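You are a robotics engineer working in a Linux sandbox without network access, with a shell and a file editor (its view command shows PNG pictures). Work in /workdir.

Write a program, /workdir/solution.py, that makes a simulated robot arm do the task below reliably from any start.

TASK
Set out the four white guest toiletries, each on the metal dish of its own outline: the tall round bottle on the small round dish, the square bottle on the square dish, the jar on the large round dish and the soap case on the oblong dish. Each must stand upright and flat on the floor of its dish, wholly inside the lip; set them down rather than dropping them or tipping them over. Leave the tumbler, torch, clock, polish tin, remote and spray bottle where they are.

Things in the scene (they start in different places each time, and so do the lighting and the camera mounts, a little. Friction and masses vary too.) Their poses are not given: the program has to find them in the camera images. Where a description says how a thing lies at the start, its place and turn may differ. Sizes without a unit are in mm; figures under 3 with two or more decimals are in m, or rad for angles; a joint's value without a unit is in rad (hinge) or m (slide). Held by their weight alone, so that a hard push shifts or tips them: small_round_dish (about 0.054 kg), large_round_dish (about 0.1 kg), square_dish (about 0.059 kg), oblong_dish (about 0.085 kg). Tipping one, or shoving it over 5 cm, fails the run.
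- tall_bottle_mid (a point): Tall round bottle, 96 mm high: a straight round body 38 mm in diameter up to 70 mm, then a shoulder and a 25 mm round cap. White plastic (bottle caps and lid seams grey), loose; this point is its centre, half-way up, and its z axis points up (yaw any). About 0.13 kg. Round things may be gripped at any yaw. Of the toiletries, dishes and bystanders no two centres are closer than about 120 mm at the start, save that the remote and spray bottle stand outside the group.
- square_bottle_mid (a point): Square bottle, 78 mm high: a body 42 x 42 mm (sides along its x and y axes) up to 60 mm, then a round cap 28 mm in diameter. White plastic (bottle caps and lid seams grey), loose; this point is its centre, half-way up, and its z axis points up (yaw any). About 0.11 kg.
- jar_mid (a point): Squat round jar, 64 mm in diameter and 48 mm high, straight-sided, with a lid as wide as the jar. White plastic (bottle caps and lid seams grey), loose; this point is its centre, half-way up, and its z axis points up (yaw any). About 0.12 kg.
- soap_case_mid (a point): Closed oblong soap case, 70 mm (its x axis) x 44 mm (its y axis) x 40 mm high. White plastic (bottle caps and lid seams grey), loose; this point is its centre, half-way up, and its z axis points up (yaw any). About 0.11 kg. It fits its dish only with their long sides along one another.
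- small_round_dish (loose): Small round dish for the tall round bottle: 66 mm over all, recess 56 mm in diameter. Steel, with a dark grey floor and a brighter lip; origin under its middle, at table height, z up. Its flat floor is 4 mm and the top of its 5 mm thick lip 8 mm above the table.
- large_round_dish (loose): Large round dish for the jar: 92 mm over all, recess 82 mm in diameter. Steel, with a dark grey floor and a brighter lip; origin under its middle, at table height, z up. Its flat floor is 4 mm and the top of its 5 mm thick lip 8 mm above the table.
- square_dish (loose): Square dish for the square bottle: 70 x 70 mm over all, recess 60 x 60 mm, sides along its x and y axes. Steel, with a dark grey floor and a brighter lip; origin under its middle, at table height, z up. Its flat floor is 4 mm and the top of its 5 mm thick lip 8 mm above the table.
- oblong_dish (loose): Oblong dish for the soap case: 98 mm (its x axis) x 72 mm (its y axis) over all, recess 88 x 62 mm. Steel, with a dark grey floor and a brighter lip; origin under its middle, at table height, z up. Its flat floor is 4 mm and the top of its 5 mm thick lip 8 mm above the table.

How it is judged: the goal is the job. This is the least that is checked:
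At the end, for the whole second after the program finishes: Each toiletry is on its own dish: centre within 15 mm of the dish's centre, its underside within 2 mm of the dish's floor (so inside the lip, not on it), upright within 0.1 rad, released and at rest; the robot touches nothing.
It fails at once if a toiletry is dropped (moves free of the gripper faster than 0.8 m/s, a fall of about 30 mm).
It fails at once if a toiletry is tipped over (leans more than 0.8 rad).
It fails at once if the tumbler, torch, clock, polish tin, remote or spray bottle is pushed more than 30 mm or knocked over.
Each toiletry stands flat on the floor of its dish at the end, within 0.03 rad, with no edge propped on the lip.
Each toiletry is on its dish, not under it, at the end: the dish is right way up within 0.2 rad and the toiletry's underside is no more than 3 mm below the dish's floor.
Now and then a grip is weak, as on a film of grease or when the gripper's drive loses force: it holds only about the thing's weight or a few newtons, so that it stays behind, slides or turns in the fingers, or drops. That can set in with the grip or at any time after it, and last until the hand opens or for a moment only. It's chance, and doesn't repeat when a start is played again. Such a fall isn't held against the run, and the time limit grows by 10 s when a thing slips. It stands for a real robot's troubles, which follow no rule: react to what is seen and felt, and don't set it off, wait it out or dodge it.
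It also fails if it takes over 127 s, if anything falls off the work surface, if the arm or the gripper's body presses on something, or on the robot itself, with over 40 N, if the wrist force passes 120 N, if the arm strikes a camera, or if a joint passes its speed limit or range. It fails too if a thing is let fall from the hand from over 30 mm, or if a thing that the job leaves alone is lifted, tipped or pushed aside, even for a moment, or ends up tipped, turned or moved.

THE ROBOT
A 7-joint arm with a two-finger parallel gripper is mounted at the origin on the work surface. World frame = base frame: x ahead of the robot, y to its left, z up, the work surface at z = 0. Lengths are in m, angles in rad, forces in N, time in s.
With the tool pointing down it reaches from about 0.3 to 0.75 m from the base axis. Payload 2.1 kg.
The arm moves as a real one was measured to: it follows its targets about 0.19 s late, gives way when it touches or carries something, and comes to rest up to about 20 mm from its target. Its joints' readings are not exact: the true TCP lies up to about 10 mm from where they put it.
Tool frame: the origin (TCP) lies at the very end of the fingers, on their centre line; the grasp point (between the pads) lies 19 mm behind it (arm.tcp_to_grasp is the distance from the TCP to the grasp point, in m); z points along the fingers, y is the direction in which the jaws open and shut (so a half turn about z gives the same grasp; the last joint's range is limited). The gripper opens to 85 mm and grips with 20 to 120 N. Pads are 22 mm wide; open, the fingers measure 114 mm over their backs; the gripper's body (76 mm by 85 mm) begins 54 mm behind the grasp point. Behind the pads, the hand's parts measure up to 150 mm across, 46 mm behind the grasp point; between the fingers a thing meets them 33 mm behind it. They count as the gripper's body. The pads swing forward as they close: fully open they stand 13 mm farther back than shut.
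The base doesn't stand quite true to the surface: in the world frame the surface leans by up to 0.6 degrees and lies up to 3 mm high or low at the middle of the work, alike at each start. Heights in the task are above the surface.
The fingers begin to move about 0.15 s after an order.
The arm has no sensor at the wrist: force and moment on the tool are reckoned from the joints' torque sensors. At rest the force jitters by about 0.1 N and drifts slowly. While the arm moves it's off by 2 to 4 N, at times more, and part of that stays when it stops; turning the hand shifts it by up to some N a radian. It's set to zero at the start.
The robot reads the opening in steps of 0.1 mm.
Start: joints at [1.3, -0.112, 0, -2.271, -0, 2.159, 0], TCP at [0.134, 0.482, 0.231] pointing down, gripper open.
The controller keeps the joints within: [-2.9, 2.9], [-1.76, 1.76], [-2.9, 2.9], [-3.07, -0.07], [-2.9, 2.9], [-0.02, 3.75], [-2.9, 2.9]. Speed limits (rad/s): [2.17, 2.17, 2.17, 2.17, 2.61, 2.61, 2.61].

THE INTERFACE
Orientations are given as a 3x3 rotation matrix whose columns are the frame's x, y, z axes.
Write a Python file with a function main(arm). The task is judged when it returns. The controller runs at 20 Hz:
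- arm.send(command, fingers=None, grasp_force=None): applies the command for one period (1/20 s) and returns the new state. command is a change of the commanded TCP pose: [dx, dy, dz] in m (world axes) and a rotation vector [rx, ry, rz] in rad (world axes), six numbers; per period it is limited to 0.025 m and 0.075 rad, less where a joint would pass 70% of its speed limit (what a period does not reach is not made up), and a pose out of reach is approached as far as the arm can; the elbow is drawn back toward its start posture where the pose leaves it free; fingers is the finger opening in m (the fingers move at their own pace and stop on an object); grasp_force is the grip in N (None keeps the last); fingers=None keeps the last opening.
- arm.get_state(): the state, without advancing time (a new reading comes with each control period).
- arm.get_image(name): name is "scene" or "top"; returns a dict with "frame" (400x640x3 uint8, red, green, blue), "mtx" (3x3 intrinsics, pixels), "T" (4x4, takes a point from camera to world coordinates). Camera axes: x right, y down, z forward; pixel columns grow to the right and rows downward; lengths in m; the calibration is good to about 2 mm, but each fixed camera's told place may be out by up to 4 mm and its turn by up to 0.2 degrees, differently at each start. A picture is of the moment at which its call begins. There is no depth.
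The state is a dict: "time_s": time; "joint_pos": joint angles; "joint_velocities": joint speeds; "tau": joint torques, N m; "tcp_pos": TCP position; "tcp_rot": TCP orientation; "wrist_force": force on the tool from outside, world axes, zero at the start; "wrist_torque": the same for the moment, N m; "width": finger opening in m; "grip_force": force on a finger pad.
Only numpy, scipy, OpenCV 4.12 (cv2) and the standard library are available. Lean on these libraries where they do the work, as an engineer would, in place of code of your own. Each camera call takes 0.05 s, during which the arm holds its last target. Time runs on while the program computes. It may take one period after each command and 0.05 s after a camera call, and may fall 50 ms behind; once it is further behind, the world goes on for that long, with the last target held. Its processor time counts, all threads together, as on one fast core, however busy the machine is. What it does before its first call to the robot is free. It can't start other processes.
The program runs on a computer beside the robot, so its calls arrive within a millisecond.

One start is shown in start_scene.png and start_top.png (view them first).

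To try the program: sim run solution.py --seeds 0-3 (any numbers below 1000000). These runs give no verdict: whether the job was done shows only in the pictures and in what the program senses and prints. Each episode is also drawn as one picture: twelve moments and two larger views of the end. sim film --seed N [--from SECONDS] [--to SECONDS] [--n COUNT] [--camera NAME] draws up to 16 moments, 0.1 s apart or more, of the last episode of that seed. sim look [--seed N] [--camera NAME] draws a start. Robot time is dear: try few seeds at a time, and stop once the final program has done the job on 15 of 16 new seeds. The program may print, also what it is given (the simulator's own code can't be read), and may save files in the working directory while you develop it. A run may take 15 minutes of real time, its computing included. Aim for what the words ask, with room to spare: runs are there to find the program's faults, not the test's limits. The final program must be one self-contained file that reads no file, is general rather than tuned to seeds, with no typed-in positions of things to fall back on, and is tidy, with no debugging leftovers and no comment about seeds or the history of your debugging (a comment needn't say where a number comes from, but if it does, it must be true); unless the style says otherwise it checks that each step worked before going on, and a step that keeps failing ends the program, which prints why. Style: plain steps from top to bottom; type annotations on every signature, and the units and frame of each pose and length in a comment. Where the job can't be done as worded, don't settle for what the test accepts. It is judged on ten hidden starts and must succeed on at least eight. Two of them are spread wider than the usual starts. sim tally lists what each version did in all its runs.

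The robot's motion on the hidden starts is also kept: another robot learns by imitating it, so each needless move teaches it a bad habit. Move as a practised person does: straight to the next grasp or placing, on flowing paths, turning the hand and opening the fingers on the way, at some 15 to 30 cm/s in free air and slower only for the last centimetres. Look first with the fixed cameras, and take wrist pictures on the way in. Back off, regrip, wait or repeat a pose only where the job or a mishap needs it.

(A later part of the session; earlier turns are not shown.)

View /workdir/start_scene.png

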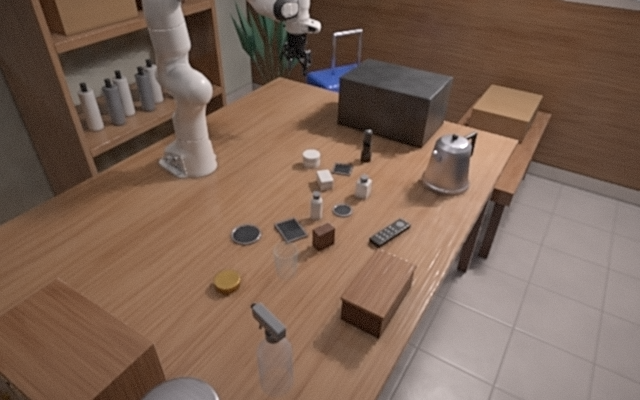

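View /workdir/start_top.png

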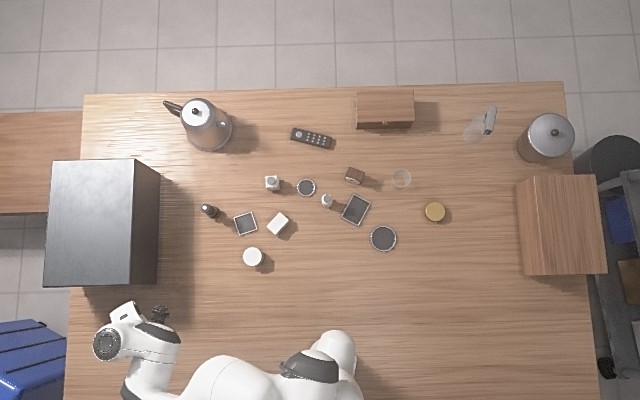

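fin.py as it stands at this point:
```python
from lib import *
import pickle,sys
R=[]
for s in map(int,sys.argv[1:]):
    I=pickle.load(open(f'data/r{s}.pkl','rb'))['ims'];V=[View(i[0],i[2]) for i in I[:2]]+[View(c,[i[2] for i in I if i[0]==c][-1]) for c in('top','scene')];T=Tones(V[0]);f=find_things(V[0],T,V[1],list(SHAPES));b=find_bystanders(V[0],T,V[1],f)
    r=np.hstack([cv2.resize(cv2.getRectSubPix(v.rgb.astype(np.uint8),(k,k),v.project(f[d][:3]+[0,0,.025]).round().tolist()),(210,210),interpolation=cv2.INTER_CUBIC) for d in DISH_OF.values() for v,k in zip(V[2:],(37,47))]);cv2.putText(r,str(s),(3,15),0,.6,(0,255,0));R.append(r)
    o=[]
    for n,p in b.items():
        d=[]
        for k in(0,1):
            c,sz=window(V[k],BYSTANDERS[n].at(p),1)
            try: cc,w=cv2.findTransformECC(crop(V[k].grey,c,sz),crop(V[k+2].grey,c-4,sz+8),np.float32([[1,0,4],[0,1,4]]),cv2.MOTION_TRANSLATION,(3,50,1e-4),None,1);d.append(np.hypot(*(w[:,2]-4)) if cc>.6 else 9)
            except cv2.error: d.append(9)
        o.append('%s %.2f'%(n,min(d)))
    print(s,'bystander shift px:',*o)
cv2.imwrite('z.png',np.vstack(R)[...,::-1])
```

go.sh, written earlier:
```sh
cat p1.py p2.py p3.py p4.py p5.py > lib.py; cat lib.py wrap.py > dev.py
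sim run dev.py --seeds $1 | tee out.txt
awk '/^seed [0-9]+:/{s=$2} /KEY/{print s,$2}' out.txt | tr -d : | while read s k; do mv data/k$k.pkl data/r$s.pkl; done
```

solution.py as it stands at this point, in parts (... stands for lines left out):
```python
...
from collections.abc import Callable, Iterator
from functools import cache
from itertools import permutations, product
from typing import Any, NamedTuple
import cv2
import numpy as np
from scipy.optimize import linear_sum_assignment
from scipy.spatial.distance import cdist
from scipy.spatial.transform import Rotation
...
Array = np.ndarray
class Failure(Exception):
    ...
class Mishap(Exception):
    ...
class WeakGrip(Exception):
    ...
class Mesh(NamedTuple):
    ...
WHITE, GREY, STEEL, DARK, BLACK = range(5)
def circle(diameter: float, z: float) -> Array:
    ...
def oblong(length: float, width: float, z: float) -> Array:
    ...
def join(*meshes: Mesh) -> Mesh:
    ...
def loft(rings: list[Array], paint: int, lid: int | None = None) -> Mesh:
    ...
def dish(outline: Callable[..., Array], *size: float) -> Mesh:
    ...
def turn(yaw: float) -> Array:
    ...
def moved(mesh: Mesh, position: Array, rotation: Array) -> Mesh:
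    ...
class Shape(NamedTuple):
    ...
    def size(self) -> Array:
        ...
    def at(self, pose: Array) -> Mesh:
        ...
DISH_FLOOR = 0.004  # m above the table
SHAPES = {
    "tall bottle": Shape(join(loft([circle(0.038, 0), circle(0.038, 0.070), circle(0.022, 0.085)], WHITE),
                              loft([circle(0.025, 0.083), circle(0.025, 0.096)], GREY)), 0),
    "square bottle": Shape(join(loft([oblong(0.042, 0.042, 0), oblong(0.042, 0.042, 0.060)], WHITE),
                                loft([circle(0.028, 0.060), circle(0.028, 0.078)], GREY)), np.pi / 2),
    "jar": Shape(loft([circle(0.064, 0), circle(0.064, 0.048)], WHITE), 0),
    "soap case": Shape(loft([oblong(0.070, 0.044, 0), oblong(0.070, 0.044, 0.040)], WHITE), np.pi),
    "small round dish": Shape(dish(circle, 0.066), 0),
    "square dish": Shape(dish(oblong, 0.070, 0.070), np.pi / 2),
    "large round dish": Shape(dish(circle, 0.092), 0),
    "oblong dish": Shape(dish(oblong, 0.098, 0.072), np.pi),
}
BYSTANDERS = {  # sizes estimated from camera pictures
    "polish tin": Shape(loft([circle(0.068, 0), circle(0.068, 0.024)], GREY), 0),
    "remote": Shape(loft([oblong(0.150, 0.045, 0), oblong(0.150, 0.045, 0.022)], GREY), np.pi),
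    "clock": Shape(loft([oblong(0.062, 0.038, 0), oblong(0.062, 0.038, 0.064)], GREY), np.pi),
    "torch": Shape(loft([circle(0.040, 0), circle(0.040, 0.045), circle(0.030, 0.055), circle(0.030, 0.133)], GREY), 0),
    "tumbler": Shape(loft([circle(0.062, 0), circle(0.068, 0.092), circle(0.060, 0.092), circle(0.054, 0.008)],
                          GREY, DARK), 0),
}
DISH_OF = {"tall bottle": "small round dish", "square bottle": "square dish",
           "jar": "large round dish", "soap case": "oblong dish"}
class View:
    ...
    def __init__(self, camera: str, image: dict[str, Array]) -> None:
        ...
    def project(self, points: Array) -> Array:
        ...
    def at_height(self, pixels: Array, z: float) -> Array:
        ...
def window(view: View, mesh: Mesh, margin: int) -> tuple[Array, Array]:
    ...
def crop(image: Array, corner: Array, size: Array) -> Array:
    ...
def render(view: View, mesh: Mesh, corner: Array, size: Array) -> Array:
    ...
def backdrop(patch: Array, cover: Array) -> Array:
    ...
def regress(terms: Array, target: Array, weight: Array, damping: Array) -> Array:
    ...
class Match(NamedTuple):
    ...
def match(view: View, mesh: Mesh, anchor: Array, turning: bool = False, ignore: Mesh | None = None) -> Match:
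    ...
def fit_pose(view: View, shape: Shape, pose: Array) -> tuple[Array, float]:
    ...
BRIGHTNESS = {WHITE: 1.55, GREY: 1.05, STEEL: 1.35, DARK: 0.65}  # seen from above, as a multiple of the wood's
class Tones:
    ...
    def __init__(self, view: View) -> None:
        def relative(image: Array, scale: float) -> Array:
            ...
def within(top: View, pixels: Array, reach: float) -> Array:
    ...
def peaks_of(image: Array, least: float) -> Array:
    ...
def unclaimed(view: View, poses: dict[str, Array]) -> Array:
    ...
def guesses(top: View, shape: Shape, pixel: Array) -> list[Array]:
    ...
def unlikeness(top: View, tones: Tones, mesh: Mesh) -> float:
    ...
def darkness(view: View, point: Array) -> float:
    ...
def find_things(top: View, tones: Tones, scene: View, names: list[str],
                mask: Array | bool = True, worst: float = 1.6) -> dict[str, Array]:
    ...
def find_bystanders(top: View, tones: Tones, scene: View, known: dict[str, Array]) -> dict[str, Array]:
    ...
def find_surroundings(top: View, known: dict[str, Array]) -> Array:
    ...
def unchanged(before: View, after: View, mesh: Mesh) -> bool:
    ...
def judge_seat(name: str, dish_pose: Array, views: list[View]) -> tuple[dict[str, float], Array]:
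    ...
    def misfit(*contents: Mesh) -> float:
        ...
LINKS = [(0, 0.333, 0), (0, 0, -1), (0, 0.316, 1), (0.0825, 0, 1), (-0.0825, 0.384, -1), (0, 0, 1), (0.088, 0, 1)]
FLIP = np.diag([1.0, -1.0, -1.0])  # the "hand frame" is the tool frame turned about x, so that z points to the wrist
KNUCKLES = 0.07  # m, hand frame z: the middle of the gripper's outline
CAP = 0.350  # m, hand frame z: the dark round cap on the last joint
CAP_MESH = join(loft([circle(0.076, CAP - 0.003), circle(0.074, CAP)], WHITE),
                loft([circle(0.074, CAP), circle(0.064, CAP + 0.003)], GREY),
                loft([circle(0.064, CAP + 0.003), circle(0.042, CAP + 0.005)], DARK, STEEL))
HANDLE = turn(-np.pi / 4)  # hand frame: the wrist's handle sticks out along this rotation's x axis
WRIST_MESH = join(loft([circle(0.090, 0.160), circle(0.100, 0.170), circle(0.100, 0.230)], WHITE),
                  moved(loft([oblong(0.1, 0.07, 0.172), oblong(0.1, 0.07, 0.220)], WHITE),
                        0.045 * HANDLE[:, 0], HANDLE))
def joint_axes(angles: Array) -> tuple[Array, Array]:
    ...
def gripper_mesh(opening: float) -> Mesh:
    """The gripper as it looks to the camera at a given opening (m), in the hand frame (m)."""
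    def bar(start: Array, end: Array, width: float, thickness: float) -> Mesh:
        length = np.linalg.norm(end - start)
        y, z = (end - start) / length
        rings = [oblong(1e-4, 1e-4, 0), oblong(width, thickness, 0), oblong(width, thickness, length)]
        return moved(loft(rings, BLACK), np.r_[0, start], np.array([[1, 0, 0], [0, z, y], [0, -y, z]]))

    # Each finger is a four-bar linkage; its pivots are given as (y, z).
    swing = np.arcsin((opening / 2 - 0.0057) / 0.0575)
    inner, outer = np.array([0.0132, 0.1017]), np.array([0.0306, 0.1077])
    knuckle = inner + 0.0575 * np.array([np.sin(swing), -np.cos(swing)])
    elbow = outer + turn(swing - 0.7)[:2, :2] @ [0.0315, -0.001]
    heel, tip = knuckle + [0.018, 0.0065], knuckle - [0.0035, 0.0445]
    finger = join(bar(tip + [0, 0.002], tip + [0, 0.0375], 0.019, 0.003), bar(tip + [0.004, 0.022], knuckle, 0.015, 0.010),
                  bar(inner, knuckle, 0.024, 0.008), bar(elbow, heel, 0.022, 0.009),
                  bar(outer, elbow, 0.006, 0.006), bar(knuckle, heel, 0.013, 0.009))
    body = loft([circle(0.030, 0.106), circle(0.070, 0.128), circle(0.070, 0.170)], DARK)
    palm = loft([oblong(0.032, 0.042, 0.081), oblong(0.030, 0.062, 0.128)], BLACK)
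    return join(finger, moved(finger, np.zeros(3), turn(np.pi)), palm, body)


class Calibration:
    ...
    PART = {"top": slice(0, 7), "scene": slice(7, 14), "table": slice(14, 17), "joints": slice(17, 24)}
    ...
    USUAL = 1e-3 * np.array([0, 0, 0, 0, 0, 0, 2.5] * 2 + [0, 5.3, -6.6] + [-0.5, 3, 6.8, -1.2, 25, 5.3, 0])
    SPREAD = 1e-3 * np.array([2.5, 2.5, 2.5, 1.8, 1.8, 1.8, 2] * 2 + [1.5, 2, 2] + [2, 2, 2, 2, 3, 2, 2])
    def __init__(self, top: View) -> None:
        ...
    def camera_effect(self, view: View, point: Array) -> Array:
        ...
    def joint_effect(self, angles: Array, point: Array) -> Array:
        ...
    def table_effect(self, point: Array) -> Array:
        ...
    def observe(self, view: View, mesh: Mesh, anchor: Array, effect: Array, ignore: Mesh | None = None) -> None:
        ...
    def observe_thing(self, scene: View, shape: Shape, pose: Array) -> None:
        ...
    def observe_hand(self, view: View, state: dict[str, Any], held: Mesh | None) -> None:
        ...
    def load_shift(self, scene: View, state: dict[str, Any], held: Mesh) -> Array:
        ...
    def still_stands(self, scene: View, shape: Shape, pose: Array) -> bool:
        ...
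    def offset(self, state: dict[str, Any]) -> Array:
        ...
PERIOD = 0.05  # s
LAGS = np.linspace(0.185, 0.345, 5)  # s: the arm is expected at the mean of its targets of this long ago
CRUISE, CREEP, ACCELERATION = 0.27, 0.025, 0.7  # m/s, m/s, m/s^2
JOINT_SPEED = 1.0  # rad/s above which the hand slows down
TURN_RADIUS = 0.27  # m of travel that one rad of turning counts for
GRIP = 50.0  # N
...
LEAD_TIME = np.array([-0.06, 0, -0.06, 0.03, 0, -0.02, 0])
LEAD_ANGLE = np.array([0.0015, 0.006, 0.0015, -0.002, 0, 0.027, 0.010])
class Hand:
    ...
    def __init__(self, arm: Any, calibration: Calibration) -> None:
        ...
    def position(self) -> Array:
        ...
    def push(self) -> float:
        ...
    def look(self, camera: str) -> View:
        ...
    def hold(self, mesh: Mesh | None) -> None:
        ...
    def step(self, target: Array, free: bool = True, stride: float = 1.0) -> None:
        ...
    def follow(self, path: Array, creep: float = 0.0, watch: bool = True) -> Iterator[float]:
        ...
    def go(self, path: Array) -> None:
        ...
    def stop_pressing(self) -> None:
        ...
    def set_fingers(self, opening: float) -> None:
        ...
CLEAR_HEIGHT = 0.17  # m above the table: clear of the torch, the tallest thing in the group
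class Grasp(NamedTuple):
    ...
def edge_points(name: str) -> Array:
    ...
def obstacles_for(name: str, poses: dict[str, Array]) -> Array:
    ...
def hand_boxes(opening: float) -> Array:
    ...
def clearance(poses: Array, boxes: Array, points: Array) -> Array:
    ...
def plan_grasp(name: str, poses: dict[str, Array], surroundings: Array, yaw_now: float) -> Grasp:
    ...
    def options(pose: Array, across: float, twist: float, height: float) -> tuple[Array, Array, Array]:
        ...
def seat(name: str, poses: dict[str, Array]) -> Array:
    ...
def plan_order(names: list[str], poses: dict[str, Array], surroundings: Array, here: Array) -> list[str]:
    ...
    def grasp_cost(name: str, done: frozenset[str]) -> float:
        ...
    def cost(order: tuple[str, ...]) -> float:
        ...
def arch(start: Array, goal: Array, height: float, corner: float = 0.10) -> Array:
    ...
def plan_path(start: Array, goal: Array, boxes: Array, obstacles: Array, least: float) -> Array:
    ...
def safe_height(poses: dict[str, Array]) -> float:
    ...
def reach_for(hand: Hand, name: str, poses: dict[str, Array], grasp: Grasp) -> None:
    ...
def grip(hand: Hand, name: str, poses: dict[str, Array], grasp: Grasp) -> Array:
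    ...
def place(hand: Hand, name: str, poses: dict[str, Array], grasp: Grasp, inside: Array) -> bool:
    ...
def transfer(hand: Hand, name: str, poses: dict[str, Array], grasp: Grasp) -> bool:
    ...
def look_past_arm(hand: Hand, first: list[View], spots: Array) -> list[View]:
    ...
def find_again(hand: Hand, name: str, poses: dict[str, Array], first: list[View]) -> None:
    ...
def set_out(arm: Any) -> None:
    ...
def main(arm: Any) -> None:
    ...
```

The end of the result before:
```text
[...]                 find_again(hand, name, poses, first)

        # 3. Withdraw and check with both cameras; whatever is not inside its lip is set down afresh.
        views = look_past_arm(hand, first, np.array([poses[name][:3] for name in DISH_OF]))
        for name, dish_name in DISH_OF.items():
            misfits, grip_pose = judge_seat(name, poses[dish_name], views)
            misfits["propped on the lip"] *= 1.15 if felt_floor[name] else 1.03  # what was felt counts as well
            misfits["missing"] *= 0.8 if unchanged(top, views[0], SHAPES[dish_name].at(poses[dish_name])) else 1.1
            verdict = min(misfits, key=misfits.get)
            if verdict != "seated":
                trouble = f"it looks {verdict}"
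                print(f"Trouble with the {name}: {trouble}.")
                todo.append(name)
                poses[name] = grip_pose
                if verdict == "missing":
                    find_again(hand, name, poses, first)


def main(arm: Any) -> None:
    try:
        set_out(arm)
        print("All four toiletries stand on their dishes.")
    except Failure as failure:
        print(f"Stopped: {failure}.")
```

```bash
cd /workdir; sed -n 443p solution.py; python3 - <<'E'
s=open('p3.py').read()
s=s.replace("0.019, 0.003), bar(","0.019, 0.003),\n                  bar(");open('p3.py','w').write(s)
E
bash go.sh 300-307 | grep -v -e drawn -e printed -e KEY; python3 fin.py $(seq 300 307)
```

View /workdir/z.png

```text
    finger = join(bar(tip + [0, 0.002], tip + [0, 0.0375], 0.019, 0.003), bar(tip + [0.004, 0.022], knuckle, 0.015, 0.010),
seed 300: ran (33.82 s, 1.27 s of it while the program computed)
  peaks (forces smoothed over 0.04 s; joint_speed as a share of its limit): {'wrist_N': 12.18, 'joint_speed': 0.38}
    jar w64 clr [29.  97.1] touch [ 0.9 -0.4  4. ] load [0.6 0.7] False
    tall bottle w38 clr [19.  65.3] touch [ 0.5 -1.3 -0.2] load [-1.5  0.2] True
    soap case w44 clr [46.3 24.6] touch [ 0.5 -1.4 -0.8] load [1.9 4.1] True
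    square bottle w42 clr [29.1 40.8] touch [0.3 1.  0.3] load [-0.3  1.1] True
    FINAL tall bottle [ 2.9 -3.1  0. ] [1.19, 2.47]
    FINAL square bottle [ 1.7 -1.7  1.6] [1.0, 1.62]
    FINAL jar [-0.2 -0.6  0. ] [0.98, 2.54]
    FINAL soap case [ -1.9  -1.5 -11.8] [1.02, 2.14]
    All four toiletries stand on their dishes.
    weak [(5.05, 14)]
seed 301: ran (33.73 s, 1.33 s of it while the program computed)
  peaks (forces smoothed over 0.04 s; joint_speed as a share of its limit): {'wrist_N': 8.05, 'joint_speed': 0.47}
    tall bottle w38 clr [100.   69.9] touch [ 1.3 -0.1  1. ] load [1.  2.2] True
    soap case w44 clr [35.3 49.1] touch [ 0.3  0.4 -0.7] load [-0.5  0.3] True
    jar w64 clr [ 49. 100.] touch [ 0.7 -0.5 -0.7] load [-0.2  0.5] True
    square bottle w42 clr [16.3 46. ] touch [-1.6 -1.1 -0.2] load [3.1 0.8] True
    FINAL tall bottle [ 2.8 -5.2  0. ] [1.38, 2.31]
    FINAL square bottle [-8.6 -0.4 34.9] [1.01, 1.97]
    FINAL jar [-0.4 -0.4  0. ] [0.95, 1.87]
    FINAL soap case [-2.1  0.1 15.2] [1.07, 1.86]
    All four toiletries stand on their dishes.
    weak []
seed 302: ran (33.4 s, 1.4 s of it while the program computed)
  peaks (forces smoothed over 0.04 s; joint_speed as a share of its limit): {'wrist_N': 7.75, 'joint_speed': 0.44}
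    tall bottle w38 clr [38.1 46.9] touch [ 0.5  0.1 -0.4] load [-2.5 -4. ] True
    square bottle w42 clr [40.3 53.8] touch [ 1.1  1.6 -0.6] load [3.3 1.8] True
    soap case w44 clr [26.9 48.8] touch [ 0.   0.2 -0.4] load [-0.2  1.2] True
    jar w64 clr [ 46. 100.] touch [ 0.3  1.3 -0.3] load [2.  3.1] True
    FINAL tall bottle [-7.8 -3.9  0. ] [1.03, 1.77]
    FINAL square bottle [-2.7  3.8 -6.8] [0.97, 1.82]
    FINAL jar [-0.8 -0.6  0. ] [1.28, 2.54]
    FINAL soap case [-1.5  0.3 13.5] [1.2, 3.61]
    All four toiletries stand on their dishes.
    weak []
seed 303: ran (33.33 s, 1.33 s of it while the program computed)
  peaks (forces smoothed over 0.04 s; joint_speed as a share of its limit): {'wrist_N': 10.14, 'joint_speed': 0.47}
    jar w64 clr [35.9 49.4] touch [ 0.7 -1.  -0.9] load [0.1 0.7] True
    tall bottle w38 clr [ 20.6 100. ] touch [ 0.6 -0.9 -0.6] load [1.6 1.1] True
    square bottle w42 clr [100.   51.7] touch [ 3.7 -1.1 -1.5] load [0.7 0.3] True
    soap case w44 clr [35.4 42. ] touch [-1.  -1.  -0.9] load [3.2 1.8] True
    FINAL tall bottle [-0.5 10.   0. ] [1.13, 2.29]
    FINAL square bottle [ 4.  -5.1 -0.7] [1.05, 2.0]
    FINAL jar [0.3 0.4 0. ] [0.94, 1.74]
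    FINAL soap case [ -3.1  -1.2 -12.4] [0.99, 1.66]
    All four toiletries stand on their dishes.
    weak []
seed 304: ran (33.57 s, 1.47 s of it while the program computed)
  peaks (forces smoothed over 0.04 s; joint_speed as a share of its limit): {'wrist_N': 7.48, 'joint_speed': 0.42}
    jar w64 clr [23.2 42.6] touch [-1.5 -0.3  2. ] load [0. 0.] True
    soap case w44 clr [43.2 32.2] touch [-0.1 -0.9 -1.2] load [1.  1.9] True
    square bottle w42 clr [83.8 49.7] touch [-0.7  0.9  0.2] load [-0.3  0.9] True
    tall bottle w38 clr [ 35.8 100. ] touch [-0.1  1.1  1.4] load [0.9 1. ] True
    FINAL tall bottle [ 1. -3.  0.] [1.51, 2.89]
    FINAL square bottle [  4.   -0.6 -52.3] [1.1, 1.51]
    FINAL jar [ 0.8 -0.8  0. ] [1.13, 3.0]
    FINAL soap case [-3.  -3.   3.1] [1.07, 1.45]
    All four toiletries stand on their dishes.
    weak []
seed 305: ran (34.5 s, 1.3 s of it while the program computed)
  peaks (forces smoothed over 0.04 s; joint_speed as a share of its limit): {'wrist_N': 12.01, 'joint_speed': 0.35}
    jar w64 clr [60.  44.4] touch [ 0.3  0.5 -0. ] load [0.7 1.3] True
    square bottle w42 clr [30.1 63. ] touch [-0.6  1.8 -0.4] load [-0.2  0.4] True
    tall bottle w38 clr [80.  42.8] touch [ 0.2 -1.5 -1.2] load [ 0.1 -0.7] True
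    soap case w44 clr [73.7 67.7] touch [-0.3  0.2 -0.1] load [-0.8 -0.9] True
    FINAL tall bottle [ 5.4 -0.6  0. ] [0.99, 2.13]
    FINAL square bottle [   5.1    2.4 -124. ] [1.07, 1.75]
    FINAL jar [-0.3 -0.3  0. ] [0.97, 2.87]
    FINAL soap case [-1.9  1.9  1.4] [1.1, 2.34]
    All four toiletries stand on their dishes.
    weak []
seed 306: ran (35.31 s, 1.36 s of it while the program computed)
  peaks (forces smoothed over 0.04 s; joint_speed as a share of its limit): {'wrist_N': 8.54, 'joint_speed': 0.42}
    tall bottle w38 clr [ 92.5 100. ] touch [-0.4 -0.9 -0.6] load [-1.5 -1.2] True
    soap case w44 clr [22.9 33.3] touch [ 0.5 -1.4 -0.3] load [0.7 0.9] True
    square bottle w42 clr [34.3 26.2] touch [-0.4 -1.2 -1.2] load [-0.1  0.6] True
    jar w64 clr [22.8 22.1] touch [ 0.5  0.1 -0.9] load [3.3 1.3] True
    FINAL tall bottle [4.9 3.3 0. ] [1.07, 2.45]
    FINAL square bottle [  1.1   0.8 -17.1] [1.0, 1.98]
    FINAL jar [0.  1.5 0. ] [1.01, 3.11]
    FINAL soap case [-2.8 -3.   7.5] [1.03, 2.08]
    All four toiletries stand on their dishes.
    weak []
seed 307: ran (30.09 s, 1.29 s of it while the program computed)
  peaks (forces smoothed over 0.04 s; joint_speed as a share of its limit): {'wrist_N': 8.65, 'joint_speed': 0.51}
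    square bottle w42 clr [54.7 94.1] touch [-1.8  0.7 -0.5] load [-0.   0.3] True
    tall bottle w38 clr [54.1 24.3] touch [-0.8  0.6  1.8] load [-0.4  0.3] True
    soap case w44 clr [52.3 41.6] touch [ 0.1 -0.9 -1.4] load [-1.2 -0.4] True
    jar w64 clr [40. 22.] touch [ 0.4 -0.7 -1.7] load [3.3 1.7] True
    FINAL tall bottle [ 2.8 -1.6  0. ] [1.05, 1.81]
    FINAL square bottle [ 5.4  0.7 19.1] [1.09, 1.42]
    FINAL jar [-1.8 -2.7  0. ] [1.13, 2.08]
    FINAL soap case [-0.6 -1.  -2.7] [1.05, 1.76]
    All four toiletries stand on their dishes.
    weak [(23.82, 17), (23.88, 15), (23.93, 15), (23.98, 15), (24.07, 15), (24.12, 15), (24.23, 15), (24.27, 15), (24.32, 15), (24.38, 15), (24.43, 15), (24.48, 15)]
8 run
300 bystander shift px: polish tin 0.02 remote 0.01 clock 0.01 torch 0.02 tumbler 0.03
301 bystander shift px: polish tin 0.03 remote 0.01 clock 0.02 torch 0.11 tumbler 0.08
302 bystander shift px: polish tin 0.06 remote 0.03 clock 0.02 torch 0.02 tumbler 0.03
303 bystander shift px: polish tin 0.20 remote 0.02 clock 0.15 torch 0.69 tumbler 0.00
304 bystander shift px: polish tin 0.23 remote 0.07 clock 0.04 torch 0.03 tumbler 0.15
305 bystander shift px: polish tin 0.01 remote 0.02 clock 0.09 torch 0.03 tumbler 0.07
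306 bystander shift px: polish tin 0.07 remote 0.01 clock 0.04 torch 0.00 tumbler 0.96
307 bystander shift px: polish tin 0.02 remote 0.01 clock 0.02 torch 0.02 tumbler 0.04
```

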